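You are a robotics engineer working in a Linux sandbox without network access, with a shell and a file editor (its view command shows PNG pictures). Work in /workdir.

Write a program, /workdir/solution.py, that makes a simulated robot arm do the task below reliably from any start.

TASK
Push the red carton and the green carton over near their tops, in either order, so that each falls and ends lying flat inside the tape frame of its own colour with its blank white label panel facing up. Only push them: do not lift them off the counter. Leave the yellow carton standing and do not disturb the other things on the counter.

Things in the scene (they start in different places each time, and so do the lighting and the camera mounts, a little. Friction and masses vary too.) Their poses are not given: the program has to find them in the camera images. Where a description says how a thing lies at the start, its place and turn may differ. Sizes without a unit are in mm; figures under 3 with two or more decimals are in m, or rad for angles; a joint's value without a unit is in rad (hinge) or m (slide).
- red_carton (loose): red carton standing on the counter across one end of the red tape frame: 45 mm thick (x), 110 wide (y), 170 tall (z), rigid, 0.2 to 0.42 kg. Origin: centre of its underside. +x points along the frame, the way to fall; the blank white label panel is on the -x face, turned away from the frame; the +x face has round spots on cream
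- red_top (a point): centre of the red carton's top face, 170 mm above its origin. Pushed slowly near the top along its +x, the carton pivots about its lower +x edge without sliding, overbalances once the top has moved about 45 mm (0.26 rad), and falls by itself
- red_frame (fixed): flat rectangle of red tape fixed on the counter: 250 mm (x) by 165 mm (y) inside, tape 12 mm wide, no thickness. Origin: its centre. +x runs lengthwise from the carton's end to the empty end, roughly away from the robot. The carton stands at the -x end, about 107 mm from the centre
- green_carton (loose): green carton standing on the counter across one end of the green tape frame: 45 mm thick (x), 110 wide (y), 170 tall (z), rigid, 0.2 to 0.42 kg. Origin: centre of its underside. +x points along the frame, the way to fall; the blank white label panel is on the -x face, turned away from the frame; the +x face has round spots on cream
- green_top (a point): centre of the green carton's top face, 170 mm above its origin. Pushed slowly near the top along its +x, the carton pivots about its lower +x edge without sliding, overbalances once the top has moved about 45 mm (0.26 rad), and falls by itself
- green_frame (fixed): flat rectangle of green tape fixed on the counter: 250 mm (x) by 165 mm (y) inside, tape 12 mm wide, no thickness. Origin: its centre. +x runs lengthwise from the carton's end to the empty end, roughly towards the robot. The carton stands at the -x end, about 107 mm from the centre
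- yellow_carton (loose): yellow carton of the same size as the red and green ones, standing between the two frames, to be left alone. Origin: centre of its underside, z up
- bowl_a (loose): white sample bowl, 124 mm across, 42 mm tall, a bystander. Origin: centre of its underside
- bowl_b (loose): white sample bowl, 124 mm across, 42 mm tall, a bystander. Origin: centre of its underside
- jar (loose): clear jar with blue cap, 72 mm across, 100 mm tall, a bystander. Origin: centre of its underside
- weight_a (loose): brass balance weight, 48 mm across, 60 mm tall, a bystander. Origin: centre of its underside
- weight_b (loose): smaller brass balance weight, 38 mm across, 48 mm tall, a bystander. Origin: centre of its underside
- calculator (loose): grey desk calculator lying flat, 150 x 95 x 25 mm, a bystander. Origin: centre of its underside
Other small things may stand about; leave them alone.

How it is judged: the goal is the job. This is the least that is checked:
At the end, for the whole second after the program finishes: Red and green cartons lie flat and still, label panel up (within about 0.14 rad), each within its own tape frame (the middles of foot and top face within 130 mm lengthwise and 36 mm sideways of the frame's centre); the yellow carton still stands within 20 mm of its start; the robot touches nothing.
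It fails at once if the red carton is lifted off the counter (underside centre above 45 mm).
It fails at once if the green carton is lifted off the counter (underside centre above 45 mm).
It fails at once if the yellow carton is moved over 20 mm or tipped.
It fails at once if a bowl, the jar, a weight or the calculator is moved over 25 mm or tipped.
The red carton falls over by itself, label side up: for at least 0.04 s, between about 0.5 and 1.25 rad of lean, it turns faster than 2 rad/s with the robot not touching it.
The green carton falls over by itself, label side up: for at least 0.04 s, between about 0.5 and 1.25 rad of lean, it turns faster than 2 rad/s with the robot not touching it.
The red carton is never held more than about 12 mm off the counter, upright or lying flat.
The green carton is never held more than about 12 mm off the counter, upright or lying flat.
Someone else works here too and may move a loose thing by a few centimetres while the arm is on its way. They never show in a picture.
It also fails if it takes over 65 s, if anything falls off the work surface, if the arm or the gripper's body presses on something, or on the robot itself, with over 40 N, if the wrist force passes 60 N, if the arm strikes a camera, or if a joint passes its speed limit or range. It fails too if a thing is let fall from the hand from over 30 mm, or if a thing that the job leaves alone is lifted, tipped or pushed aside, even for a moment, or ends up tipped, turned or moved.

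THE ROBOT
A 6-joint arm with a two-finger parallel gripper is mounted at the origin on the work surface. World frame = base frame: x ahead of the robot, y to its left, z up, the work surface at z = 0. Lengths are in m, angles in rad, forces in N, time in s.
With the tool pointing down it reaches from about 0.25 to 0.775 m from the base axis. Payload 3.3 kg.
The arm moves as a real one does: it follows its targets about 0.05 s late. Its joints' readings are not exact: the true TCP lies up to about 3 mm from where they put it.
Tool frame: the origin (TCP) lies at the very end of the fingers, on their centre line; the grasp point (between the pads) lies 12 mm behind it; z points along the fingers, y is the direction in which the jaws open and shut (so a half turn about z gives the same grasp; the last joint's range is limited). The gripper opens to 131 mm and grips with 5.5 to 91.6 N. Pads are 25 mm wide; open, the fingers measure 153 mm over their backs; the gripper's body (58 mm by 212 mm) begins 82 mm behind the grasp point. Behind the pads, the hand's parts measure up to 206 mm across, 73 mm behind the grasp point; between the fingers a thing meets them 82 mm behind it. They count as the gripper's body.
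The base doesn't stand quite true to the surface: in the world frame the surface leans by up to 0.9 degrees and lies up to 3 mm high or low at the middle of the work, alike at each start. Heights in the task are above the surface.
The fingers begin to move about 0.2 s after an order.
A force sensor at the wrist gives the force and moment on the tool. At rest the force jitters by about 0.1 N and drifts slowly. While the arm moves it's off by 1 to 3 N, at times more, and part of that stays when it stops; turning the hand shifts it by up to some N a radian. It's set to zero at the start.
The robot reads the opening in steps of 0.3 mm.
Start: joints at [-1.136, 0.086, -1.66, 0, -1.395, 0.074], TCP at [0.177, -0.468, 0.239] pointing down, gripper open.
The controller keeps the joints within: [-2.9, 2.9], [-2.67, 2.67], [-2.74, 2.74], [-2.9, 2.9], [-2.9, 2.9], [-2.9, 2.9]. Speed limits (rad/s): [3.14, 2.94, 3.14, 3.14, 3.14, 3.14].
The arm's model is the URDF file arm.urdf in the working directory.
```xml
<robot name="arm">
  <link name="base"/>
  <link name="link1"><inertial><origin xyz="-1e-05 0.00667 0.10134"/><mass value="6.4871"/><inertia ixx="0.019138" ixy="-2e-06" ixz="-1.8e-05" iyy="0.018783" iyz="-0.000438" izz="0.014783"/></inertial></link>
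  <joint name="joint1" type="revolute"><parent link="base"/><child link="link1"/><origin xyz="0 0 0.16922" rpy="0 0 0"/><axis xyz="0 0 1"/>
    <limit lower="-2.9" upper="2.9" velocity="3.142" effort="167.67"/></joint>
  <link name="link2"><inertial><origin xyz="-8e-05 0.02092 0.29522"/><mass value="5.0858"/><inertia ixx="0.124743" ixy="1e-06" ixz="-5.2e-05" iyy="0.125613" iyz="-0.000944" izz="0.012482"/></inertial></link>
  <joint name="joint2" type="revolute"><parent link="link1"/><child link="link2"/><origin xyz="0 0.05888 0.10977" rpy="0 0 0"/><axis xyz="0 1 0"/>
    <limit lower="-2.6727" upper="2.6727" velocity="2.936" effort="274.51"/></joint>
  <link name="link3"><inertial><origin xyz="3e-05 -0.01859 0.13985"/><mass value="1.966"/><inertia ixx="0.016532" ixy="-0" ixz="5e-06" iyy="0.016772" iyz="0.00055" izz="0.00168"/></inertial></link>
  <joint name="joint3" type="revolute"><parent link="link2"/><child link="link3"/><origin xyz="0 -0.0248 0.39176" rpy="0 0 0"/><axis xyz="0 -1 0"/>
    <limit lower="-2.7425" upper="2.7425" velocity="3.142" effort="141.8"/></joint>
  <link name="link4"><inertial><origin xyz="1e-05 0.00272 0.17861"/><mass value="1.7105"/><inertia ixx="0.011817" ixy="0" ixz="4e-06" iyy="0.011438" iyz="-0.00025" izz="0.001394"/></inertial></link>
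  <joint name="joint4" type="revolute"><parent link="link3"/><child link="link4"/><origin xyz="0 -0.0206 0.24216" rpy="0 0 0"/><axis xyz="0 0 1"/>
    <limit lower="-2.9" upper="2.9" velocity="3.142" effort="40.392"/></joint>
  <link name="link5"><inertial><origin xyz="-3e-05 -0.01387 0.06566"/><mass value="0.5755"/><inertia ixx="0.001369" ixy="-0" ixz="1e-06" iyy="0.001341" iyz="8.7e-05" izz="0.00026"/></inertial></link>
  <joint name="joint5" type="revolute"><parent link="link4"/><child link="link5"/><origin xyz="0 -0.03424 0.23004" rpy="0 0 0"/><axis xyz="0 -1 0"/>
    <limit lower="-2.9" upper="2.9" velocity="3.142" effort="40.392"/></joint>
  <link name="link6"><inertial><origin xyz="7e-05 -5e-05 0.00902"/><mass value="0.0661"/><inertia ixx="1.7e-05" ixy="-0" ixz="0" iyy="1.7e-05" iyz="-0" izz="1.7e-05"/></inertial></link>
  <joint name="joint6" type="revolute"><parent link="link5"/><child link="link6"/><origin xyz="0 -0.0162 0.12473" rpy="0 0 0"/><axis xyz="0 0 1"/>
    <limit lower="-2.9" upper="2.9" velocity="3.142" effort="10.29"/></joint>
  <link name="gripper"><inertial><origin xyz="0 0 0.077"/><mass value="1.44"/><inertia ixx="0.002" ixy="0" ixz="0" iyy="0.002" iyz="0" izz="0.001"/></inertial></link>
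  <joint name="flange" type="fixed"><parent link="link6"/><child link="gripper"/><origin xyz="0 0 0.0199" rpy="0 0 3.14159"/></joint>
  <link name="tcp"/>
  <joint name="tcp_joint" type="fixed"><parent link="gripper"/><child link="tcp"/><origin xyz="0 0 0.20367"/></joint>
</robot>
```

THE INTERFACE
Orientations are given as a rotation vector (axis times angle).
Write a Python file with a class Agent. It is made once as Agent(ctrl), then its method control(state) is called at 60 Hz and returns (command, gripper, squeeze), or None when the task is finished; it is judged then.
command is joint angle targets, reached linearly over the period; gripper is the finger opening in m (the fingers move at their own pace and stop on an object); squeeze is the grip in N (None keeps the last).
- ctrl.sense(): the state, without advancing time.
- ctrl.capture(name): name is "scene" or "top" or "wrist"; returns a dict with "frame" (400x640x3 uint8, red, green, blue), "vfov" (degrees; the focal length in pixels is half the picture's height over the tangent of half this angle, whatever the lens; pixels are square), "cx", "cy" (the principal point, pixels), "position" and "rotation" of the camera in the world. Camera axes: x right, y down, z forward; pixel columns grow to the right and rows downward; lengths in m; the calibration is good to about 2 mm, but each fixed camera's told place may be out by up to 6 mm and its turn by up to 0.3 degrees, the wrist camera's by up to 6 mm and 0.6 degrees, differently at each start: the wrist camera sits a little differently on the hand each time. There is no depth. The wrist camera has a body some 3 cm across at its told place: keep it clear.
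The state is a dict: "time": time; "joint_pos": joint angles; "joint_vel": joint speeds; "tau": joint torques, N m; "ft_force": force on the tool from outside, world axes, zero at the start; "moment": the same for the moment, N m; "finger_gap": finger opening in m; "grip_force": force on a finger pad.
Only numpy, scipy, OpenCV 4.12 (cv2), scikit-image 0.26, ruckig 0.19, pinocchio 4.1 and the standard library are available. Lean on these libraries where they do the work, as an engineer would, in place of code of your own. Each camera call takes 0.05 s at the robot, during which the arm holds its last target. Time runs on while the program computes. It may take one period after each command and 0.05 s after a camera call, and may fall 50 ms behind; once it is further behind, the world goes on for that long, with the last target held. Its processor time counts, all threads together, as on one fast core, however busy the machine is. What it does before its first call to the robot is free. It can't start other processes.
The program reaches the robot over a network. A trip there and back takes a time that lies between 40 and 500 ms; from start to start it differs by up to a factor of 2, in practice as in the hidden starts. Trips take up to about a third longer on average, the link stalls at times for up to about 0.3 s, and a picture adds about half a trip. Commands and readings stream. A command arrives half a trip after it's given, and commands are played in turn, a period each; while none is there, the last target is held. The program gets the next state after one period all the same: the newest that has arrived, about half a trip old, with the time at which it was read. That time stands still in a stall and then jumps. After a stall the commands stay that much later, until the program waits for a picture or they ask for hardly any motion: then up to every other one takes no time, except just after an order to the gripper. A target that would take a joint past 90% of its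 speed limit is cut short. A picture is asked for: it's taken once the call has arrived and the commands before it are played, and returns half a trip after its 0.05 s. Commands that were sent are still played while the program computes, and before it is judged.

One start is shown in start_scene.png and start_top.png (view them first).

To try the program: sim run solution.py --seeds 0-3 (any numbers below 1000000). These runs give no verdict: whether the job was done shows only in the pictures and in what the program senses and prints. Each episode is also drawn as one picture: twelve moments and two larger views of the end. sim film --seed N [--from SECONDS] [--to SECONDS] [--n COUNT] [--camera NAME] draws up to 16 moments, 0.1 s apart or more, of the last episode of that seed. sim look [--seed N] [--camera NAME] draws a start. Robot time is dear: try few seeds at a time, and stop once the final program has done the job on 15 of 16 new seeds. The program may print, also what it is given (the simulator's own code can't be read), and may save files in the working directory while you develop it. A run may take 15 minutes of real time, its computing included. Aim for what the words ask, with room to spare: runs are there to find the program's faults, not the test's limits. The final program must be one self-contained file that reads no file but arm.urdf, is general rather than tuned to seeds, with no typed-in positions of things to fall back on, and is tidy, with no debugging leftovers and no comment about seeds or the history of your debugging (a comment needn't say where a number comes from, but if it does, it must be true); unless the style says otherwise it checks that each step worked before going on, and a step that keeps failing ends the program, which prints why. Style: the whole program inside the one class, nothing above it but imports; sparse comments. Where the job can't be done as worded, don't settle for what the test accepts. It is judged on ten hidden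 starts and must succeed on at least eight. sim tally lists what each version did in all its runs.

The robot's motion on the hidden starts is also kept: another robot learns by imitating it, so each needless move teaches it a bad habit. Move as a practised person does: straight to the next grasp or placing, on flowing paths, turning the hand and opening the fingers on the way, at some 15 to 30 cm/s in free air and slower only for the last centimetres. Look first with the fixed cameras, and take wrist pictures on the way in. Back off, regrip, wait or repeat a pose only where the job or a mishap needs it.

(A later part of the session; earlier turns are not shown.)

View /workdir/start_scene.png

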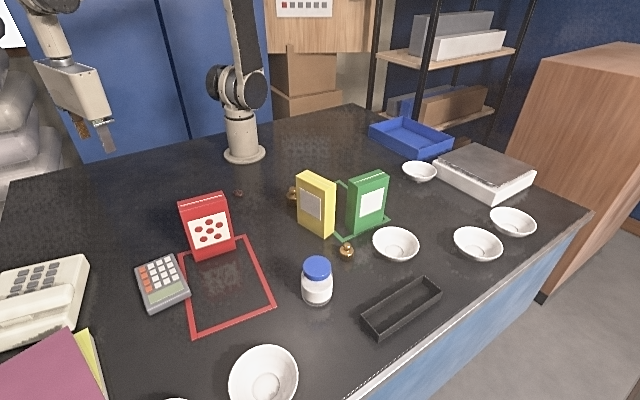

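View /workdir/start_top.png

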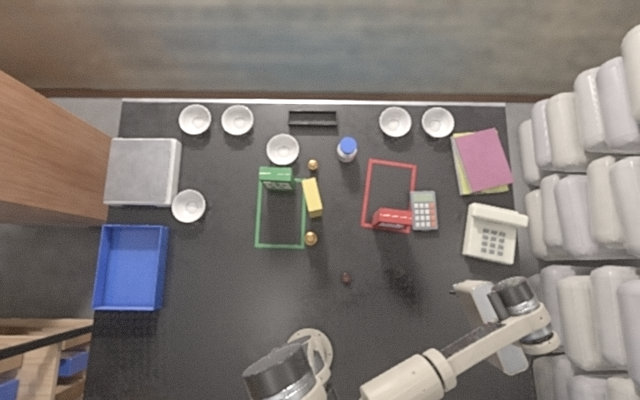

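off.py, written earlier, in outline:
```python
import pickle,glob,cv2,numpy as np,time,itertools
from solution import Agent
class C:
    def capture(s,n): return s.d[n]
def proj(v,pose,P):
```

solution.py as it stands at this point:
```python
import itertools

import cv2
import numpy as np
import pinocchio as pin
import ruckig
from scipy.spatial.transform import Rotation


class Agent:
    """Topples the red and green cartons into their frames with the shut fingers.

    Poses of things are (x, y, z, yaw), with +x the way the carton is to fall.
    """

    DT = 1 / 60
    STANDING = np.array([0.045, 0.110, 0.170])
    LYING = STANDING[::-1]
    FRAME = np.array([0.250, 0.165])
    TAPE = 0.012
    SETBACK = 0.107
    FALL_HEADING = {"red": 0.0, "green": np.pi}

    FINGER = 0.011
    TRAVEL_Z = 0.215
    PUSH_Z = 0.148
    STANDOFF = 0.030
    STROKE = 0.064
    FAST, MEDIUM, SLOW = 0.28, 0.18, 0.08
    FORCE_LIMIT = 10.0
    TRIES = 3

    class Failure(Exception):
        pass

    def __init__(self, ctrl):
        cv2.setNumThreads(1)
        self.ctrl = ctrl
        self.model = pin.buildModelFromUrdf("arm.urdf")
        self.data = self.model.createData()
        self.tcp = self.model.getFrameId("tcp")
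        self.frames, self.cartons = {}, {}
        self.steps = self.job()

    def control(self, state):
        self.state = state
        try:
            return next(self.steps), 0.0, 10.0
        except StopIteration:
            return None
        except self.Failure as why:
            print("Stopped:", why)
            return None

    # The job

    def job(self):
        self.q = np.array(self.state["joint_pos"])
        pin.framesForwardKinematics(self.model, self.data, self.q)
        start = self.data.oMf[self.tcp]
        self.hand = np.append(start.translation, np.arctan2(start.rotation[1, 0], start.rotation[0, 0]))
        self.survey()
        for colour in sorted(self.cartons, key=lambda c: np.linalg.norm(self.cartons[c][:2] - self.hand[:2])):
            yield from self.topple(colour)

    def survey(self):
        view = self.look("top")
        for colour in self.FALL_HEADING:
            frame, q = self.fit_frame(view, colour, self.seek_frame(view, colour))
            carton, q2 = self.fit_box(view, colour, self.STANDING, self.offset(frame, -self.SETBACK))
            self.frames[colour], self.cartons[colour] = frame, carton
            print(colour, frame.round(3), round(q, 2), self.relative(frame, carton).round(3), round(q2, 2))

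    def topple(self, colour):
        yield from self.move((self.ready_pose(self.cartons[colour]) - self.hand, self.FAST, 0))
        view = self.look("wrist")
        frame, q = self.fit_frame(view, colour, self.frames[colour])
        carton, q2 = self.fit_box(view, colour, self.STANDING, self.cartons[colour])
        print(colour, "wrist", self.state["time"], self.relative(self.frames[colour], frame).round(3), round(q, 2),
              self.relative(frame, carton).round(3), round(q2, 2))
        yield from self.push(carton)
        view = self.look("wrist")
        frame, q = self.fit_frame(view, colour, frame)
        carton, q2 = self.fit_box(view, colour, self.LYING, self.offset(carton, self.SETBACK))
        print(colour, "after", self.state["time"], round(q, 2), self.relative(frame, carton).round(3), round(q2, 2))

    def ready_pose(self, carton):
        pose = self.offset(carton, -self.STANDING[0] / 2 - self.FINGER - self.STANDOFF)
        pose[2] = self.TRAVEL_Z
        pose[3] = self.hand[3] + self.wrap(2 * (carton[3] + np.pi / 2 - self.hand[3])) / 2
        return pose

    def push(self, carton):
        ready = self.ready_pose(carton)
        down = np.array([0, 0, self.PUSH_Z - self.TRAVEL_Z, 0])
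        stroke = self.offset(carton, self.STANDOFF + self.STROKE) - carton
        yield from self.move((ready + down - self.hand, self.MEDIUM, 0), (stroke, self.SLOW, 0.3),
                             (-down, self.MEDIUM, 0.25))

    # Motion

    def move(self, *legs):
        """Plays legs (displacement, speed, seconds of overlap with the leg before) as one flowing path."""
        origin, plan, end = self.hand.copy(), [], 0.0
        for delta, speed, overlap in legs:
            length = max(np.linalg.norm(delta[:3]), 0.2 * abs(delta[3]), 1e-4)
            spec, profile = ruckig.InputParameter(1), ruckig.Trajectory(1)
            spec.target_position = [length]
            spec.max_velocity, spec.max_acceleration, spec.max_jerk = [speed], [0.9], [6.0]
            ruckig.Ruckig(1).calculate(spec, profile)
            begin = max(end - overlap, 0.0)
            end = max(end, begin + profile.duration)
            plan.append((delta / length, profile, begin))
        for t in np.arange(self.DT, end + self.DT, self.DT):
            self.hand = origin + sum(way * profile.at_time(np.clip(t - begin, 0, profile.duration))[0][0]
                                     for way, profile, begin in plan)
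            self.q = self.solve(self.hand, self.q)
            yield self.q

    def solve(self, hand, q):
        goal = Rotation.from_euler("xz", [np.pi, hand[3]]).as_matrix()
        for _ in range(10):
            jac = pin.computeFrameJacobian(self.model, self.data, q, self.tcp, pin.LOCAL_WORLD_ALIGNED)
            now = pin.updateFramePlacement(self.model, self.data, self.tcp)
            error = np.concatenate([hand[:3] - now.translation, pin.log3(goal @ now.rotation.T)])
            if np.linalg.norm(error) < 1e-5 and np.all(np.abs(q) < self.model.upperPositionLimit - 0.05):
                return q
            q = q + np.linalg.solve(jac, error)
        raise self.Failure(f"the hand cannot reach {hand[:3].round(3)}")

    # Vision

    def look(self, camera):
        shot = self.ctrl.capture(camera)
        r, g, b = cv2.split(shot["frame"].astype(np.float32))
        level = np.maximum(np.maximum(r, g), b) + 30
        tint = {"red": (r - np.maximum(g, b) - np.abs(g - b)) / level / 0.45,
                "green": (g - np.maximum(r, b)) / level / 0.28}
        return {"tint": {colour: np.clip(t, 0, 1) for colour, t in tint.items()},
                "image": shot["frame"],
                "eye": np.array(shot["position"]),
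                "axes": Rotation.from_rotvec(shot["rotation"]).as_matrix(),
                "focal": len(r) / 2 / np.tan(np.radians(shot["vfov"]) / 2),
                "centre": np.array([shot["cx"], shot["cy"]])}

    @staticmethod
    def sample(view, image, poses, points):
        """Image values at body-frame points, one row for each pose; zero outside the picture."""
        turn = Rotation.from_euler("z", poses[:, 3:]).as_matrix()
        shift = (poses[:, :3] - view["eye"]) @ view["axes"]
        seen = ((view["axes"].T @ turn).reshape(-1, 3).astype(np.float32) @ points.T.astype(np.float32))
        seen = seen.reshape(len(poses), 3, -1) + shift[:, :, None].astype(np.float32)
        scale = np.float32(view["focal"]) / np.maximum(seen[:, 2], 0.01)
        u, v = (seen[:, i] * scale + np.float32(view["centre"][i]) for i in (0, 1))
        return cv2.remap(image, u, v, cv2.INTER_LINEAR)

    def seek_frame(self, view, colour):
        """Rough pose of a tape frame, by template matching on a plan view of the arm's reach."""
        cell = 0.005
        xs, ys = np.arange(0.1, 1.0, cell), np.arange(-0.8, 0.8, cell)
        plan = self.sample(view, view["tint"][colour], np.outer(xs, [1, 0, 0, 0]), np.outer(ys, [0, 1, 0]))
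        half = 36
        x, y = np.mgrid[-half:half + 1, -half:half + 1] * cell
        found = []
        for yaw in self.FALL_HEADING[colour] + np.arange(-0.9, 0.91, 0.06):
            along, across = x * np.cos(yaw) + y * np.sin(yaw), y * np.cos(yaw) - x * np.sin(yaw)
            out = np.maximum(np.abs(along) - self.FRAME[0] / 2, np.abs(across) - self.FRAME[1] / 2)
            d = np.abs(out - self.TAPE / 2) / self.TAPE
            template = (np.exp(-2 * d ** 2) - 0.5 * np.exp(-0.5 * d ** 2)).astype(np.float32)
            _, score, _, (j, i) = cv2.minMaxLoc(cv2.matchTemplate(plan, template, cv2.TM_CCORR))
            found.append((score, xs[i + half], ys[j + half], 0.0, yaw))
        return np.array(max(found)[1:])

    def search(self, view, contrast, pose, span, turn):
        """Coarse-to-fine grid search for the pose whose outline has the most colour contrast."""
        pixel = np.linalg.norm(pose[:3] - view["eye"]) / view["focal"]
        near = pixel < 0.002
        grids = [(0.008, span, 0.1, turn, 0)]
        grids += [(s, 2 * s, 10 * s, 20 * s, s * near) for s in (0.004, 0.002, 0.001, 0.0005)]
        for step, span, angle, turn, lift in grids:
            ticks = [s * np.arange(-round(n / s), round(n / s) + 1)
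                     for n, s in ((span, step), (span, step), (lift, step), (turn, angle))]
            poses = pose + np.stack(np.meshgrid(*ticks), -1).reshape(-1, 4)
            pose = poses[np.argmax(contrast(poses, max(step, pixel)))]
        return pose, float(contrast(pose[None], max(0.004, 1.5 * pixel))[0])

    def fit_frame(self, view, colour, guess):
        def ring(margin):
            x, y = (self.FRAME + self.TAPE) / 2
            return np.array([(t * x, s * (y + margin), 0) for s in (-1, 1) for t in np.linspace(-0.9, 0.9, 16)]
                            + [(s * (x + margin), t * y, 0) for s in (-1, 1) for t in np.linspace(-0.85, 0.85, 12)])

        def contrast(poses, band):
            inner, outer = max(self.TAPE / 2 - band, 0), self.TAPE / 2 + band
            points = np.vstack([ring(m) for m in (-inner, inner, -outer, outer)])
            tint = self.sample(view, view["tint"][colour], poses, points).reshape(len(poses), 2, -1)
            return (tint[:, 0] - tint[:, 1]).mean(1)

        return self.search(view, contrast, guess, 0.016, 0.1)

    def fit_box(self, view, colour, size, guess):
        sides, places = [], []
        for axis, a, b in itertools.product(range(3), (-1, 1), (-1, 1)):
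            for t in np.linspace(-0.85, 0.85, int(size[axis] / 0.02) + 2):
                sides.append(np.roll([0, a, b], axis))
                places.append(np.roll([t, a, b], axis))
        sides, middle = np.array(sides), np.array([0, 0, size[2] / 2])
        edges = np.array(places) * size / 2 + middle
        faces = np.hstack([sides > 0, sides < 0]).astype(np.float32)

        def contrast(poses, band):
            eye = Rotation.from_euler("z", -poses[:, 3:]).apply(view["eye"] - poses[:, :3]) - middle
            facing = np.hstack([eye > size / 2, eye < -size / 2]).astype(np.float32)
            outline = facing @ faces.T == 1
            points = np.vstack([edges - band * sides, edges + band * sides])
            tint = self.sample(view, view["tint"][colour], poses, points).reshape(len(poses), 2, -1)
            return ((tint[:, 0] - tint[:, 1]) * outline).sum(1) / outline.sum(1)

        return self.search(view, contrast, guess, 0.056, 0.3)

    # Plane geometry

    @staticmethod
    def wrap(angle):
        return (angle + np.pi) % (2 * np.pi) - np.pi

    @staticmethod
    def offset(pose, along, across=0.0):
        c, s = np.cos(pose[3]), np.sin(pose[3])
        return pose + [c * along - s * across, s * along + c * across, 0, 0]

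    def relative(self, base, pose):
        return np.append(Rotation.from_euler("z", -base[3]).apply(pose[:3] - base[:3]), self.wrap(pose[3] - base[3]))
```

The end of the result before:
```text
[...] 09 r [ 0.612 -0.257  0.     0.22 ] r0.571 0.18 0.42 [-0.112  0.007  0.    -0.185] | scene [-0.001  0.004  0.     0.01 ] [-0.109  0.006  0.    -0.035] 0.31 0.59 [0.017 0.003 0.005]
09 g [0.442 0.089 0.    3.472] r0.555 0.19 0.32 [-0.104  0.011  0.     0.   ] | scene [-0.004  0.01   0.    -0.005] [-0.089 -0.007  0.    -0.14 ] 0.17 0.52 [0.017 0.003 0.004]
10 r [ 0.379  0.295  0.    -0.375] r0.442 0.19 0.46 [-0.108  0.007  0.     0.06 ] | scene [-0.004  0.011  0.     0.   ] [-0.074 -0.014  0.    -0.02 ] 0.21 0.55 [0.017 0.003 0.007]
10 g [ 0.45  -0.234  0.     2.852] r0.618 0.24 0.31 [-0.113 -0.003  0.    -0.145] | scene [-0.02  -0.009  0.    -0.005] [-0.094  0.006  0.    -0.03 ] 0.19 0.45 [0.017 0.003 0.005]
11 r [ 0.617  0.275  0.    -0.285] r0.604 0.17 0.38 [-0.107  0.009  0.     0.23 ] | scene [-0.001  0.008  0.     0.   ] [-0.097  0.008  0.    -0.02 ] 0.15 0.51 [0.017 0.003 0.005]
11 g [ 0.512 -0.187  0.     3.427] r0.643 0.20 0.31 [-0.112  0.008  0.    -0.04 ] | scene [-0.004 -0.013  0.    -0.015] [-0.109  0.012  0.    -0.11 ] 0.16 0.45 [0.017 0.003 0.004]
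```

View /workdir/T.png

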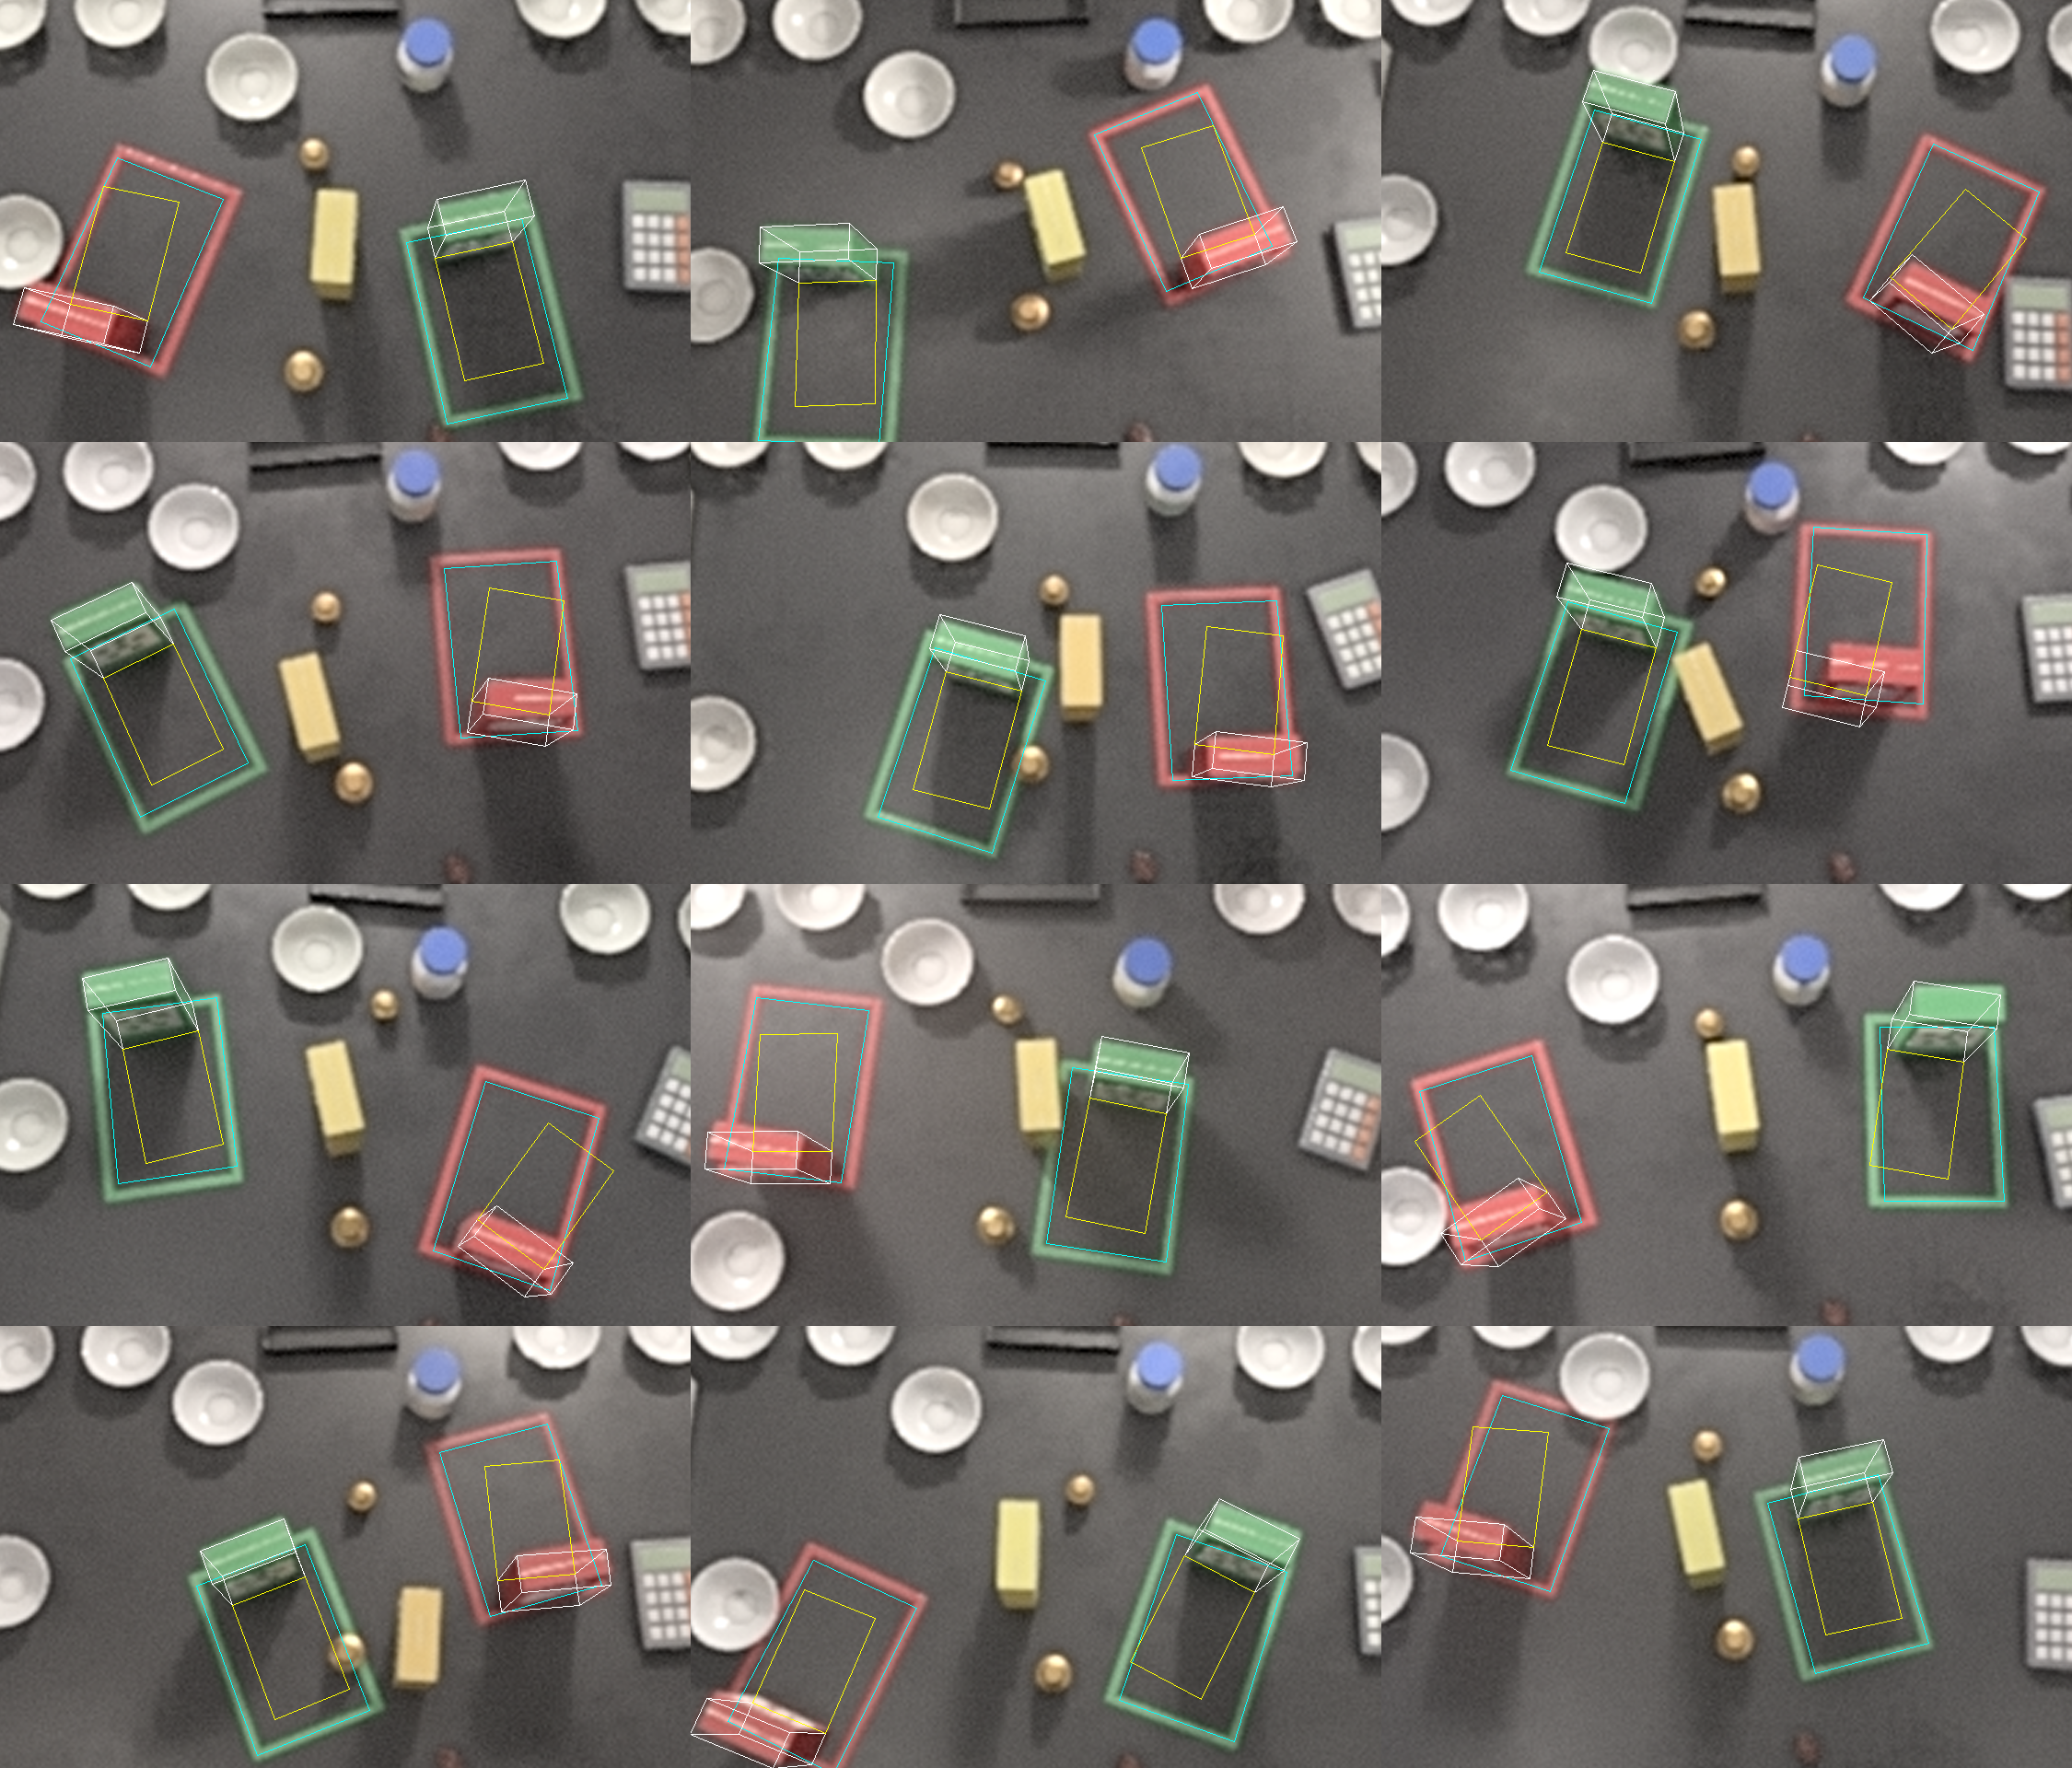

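```bash
cd /workdir; cat > t.py <<'E'
from off import *
c=C();a=Agent(c);rows=[]
for n in (0,6):
  c.d=pickle.load(open('d/p%02d.pk'%n,'rb'));L=[]
  for col in('red','green'):
   fr=None
   for cam in('top','scene'):
    v=a.look(cam)
    fr,q=a.fit_frame(v,col,a.seek_frame(v,col) if fr is None else fr)
    xs=np.arange(-.2,.2,.001);ys=np.arange(-.15,.15,.001)
    P=np.stack(np.meshgrid(xs,ys,[0],indexing='ij'),-1).reshape(-1,3)
    U=proj(v,fr,P).reshape(len(xs),len(ys),2).astype(np.float32)
    im=cv2.remap(v['image'],U,None,cv2.INTER_LINEAR);t=cv2.remap(v['tint'][col],U,None,cv2.INTER_LINEAR)
    p=t[170:230].mean(0);print(n,col,cam,np.argmax(p[:150])-150,np.argmax(p[150:]),p.max())
    t=cv2.cvtColor((t*255).astype(np.uint8),cv2.COLOR_GRAY2RGB)
    for i in(im,t):cv2.rectangle(i,(150-88,200-131),(150+88,200+131),(0,255,255))
    L.append(np.vstack([im,t]))
  rows.append(np.hstack(L))
cv2.imwrite('T.png',np.vstack(rows)[...,::-1])
E
python3 t.py
```

View /workdir/T.png

```text
0 red top -96 82 0.7323133
0 red scene -83 90 0.766007
0 green top -80 95 0.5905492
0 green scene -16 0 0.894316
6 red top -81 94 0.75753385
6 red scene -84 93 0.9543368
6 green top -97 79 0.5716275
6 green scene -110 88 0.56832653
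```

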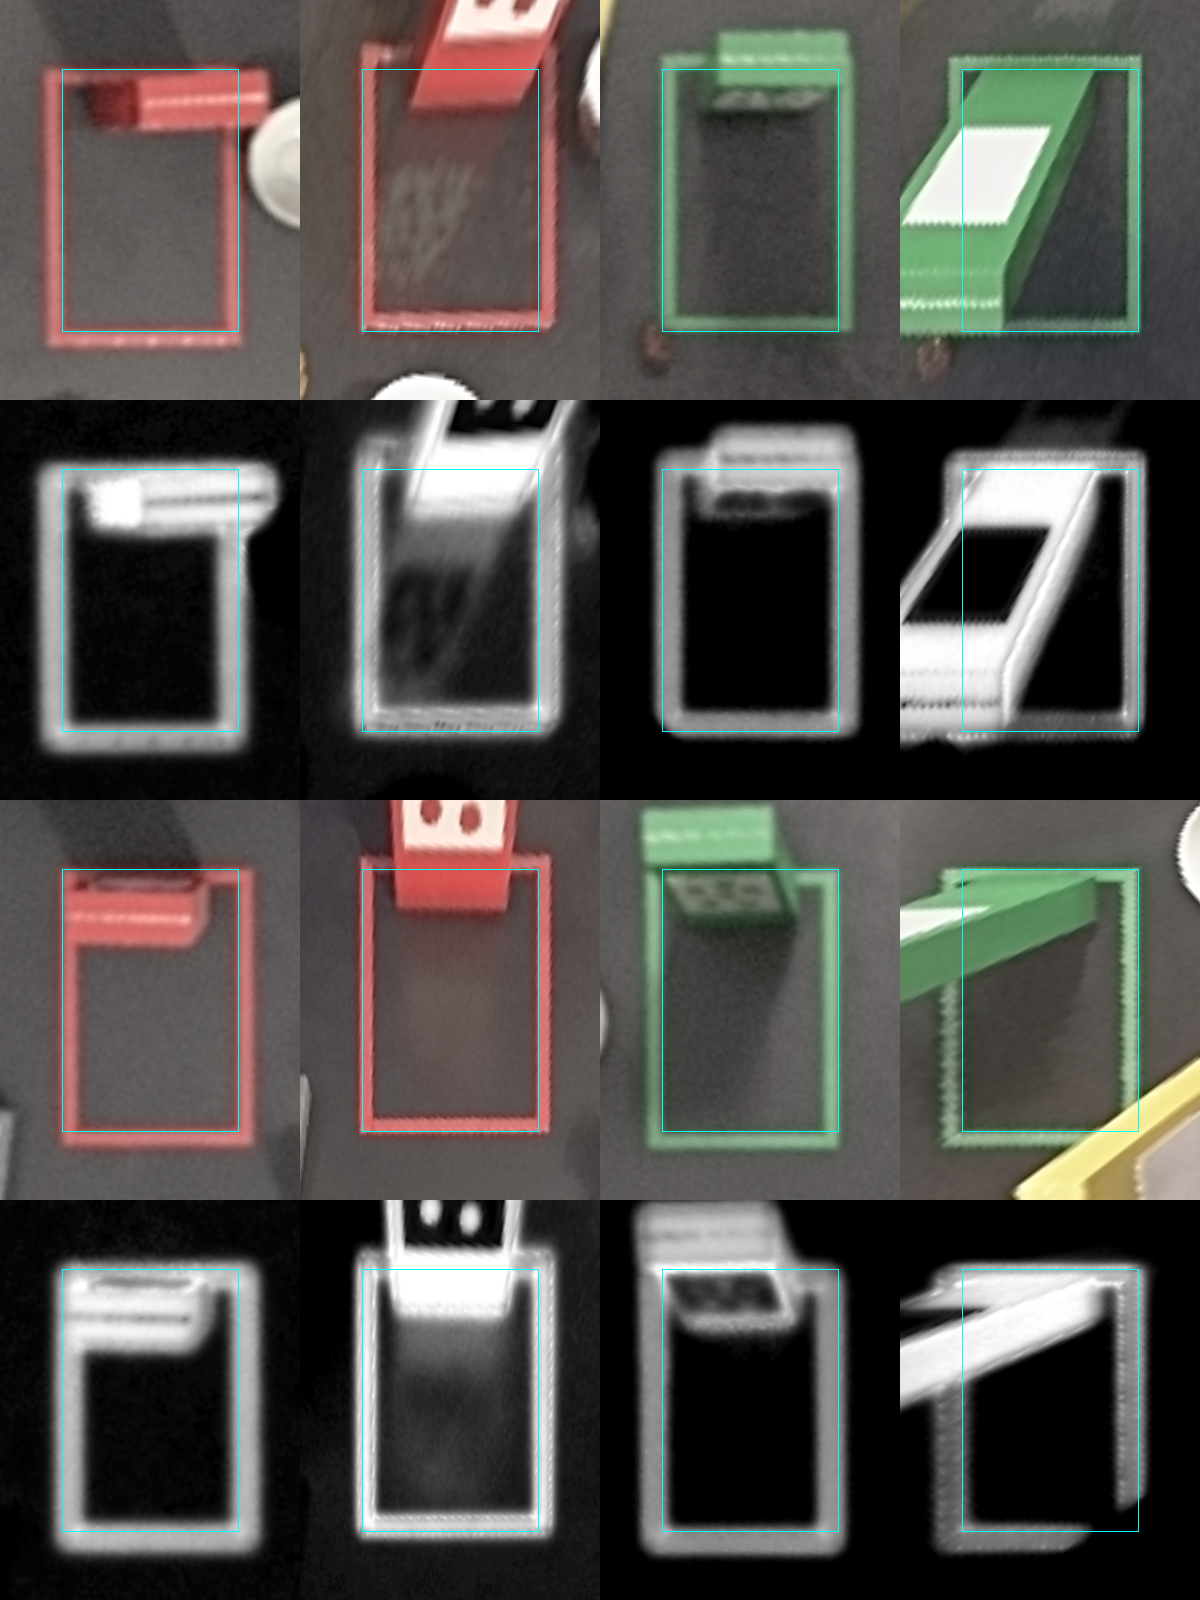

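```bash
cd /workdir; python3 - <<'E'
s=open('solution.py').read()
a=s.index('        level = np.maximum');b=s.index('                "image"')
s=s[:a]+'''        tint = {"red": (r - np.maximum(g, b) - np.abs(g - b)) / 130, "green": (g - np.maximum(r, b)) / 65}
        return {"tint": {colour: np.clip(t, 0, 1) for colour, t in tint.items()},
'''+s[b:]
s=s.replace('''            inner, outer = max(self.TAPE / 2 - band, 0), self.TAPE / 2 + band
''','''            inner, outer = max(self.TAPE / 2 - band, 0), self.TAPE / 2 + 1.5 * band
''').replace("max(step, pixel)))]","max(step, 1.5 * pixel)))]")
open('solution.py','w').write(s)
E
OMP_NUM_THREADS=1 python3 off.py
```

View /workdir/T.png

```text
00 r [ 0.528  0.272  0.    -0.395] r0.535 0.33 0.39 [-0.108  0.005  0.    -0.075] | scene [-0.019  0.     0.     0.   ] [-0.102  0.005  0.     0.06 ] 0.28 0.47 [0.017 0.003 0.007]
00 g [ 0.436 -0.207  0.     3.317] r0.574 0.28 0.28 [-0.109 -0.001  0.     0.015] | scene [ 0.011 -0.001  0.     0.01 ] [-0.105 -0.006  0.     0.085] 0.22 0.43 [0.016 0.003 0.006]
01 r [ 0.6   -0.218  0.     0.36 ] r0.557 0.30 0.40 [-0.114 -0.001  0.    -0.075] | scene [ 0.004 -0.016  0.     0.005] [-0.111  0.004  0.    -0.005] 0.37 0.54 [0.016 0.003 0.005]
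01 g [0.4   0.289 0.    3.077] r0.585 0.30 0.37 [-0.114  0.001  0.    -0.045] | scene [-0.008  0.012  0.     0.   ] [-0.116  0.005  0.    -0.015] 0.15 0.50 [0.016 0.002 0.006]
02 r [ 0.563 -0.305  0.    -0.37 ] r0.557 0.33 0.28 [-0.085 -0.011  0.     0.255] | scene [-0.001 -0.007  0.     0.01 ] [-0.112 -0.004  0.    -0.08 ] 0.51 0.57 [0.016 0.003 0.005]
02 g [0.591 0.166 0.    2.957] r0.701 0.31 0.27 [-0.099  0.005  0.     0.035] | scene [ 0.011 -0.     0.     0.005] [-0.109 -0.003  0.     0.37 ] 0.18 0.45 [0.016 0.002 0.005]
03 r [ 0.577 -0.244  0.    -0.04 ] r0.525 0.28 0.29 [-0.112 -0.005  0.    -0.275] | scene [-0.004  0.004  0.     0.005] [-0.104  0.004  0.    -0.01 ] 0.43 0.54 [0.017 0.003 0.005]
03 g [0.527 0.249 0.    3.517] r0.694 0.26 0.27 [-0.112  0.002  0.    -0.055] | scene [ 0.008 -0.007  0.     0.01 ] [-0.112  0.006  0.    -0.085] 0.18 0.47 [0.016 0.002 0.004]
04 r [ 0.524 -0.248  0.     0.07 ] r0.487 0.31 0.40 [-0.114 -0.007  0.    -0.04 ] | scene [-0.002  0.004  0.     0.   ] [-0.107 -0.     0.    -0.01 ] 0.47 0.57 [0.017 0.003 0.005]
04 g [0.433 0.116 0.    2.872] r0.544 0.28 0.34 [-0.11   0.006  0.    -0.005] | scene [ 0.001 -0.004  0.    -0.015] [-0.11   0.004  0.     0.4  ] 0.09 0.56 [0.016 0.003 0.004]
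05 r [ 0.606 -0.21   0.    -0.175] r0.571 0.32 0.26 [-0.074 -0.013  0.     0.1  ] | scene [ 0.003 -0.003  0.     0.01 ] [-0.104  0.004  0.     0.05 ] 0.46 0.58 [0.016 0.003 0.006]
05 g [0.531 0.17  0.    2.782] r0.641 0.26 0.31 [-0.107  0.005  0.     0.005] | scene [ 0.001  0.     0.    -0.02 ] [-0.103  0.005  0.     0.075] 0.15 0.53 [0.016 0.003 0.006]
06 r [ 0.49  -0.231  0.    -0.225] r0.447 0.33 0.34 [-0.1   -0.011  0.     0.08 ] | scene [-0.007  0.003  0.     0.005] [-0.107 -0.004  0.    -0.025] 0.47 0.57 [0.016 0.003 0.007]
06 g [0.555 0.268 0.    3.402] r0.721 0.28 0.31 [-0.107  0.     0.     0.04 ] | scene [ 0.005 -0.011  0.    -0.005] [-0.111  0.004  0.    -0.015] 0.23 0.46 [0.016 0.003 0.006]
07 r [ 0.599  0.318  0.    -0.1  ] r0.583 0.26 0.33 [-0.115 -0.003  0.     0.055] | scene [-0.004  0.005  0.     0.015] [-0.113 -0.002  0.    -0.095] 0.24 0.42 [0.016 0.003 0.007]
07 g [ 0.488 -0.124  0.     2.997] r0.610 0.27 0.27 [-0.106  0.003  0.    -0.03 ] | scene [-0.002 -0.002  0.     0.005] [-0.104  0.004  0.     0.1  ] 0.27 0.50 [0.016 0.003 0.007]
08 r [0.532 0.294 0.    0.23 ] r0.501 0.37 0.38 [-0.113  0.001  0.     0.21 ] | scene [ 0.008 -0.003  0.    -0.005] [-0.106 -0.004  0.    -0.065] 0.19 0.40 [0.017 0.003 0.006]
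08 g [ 0.533 -0.315  0.     3.037] r0.714 0.35 0.36 [-0.103  0.001  0.    -0.05 ] | scene [-0.009 -0.004  0.     0.   ] [-0.104 -0.002  0.    -0.04 ] 0.37 0.53 [0.016 0.003 0.006]
09 r [ 0.614 -0.251  0.     0.22 ] r0.579 0.23 0.29 [-0.112 -0.005  0.    -0.19 ] | scene [-0.007  0.002  0.     0.005] [-0.109  0.     0.     0.015] 0.42 0.53 [0.016 0.003 0.005]
09 g [0.448 0.084 0.    3.477] r0.560 0.32 0.31 [-0.105  0.006  0.    -0.02 ] | scene [ 0.01  -0.004  0.     0.005] [-0.099  0.003  0.    -0.015] 0.21 0.51 [0.016 0.003 0.006]
10 r [ 0.386  0.298  0.    -0.365] r0.442 0.24 0.28 [-0.109  0.001  0.     0.05 ] | scene [ 0.004 -0.002  0.    -0.01 ] [-0.107 -0.     0.     0.11 ] 0.22 0.42 [0.016 0.003 0.005]
10 g [ 0.458 -0.229  0.     2.852] r0.622 0.33 0.29 [-0.11   0.008  0.     0.005] | scene [-0.004  0.002  0.    -0.005] [-0.113  0.005  0.     0.035] 0.34 0.57 [0.016 0.003 0.004]
11 r [ 0.623  0.28   0.    -0.285] r0.619 0.24 0.28 [-0.099  0.011  0.    -0.01 ] | scene [-0.003  0.007  0.     0.01 ] [-0.102  0.008  0.    -0.005] 0.22 0.41 [0.016 0.003 0.006]
11 g [ 0.514 -0.18   0.     3.407] r0.641 0.27 0.24 [-0.107  0.011  0.     0.02 ] | scene [-0.005 -0.002  0.     0.01 ] [-0.104  0.009  0.     0.04 ] 0.26 0.39 [0.016 0.003 0.006]
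```

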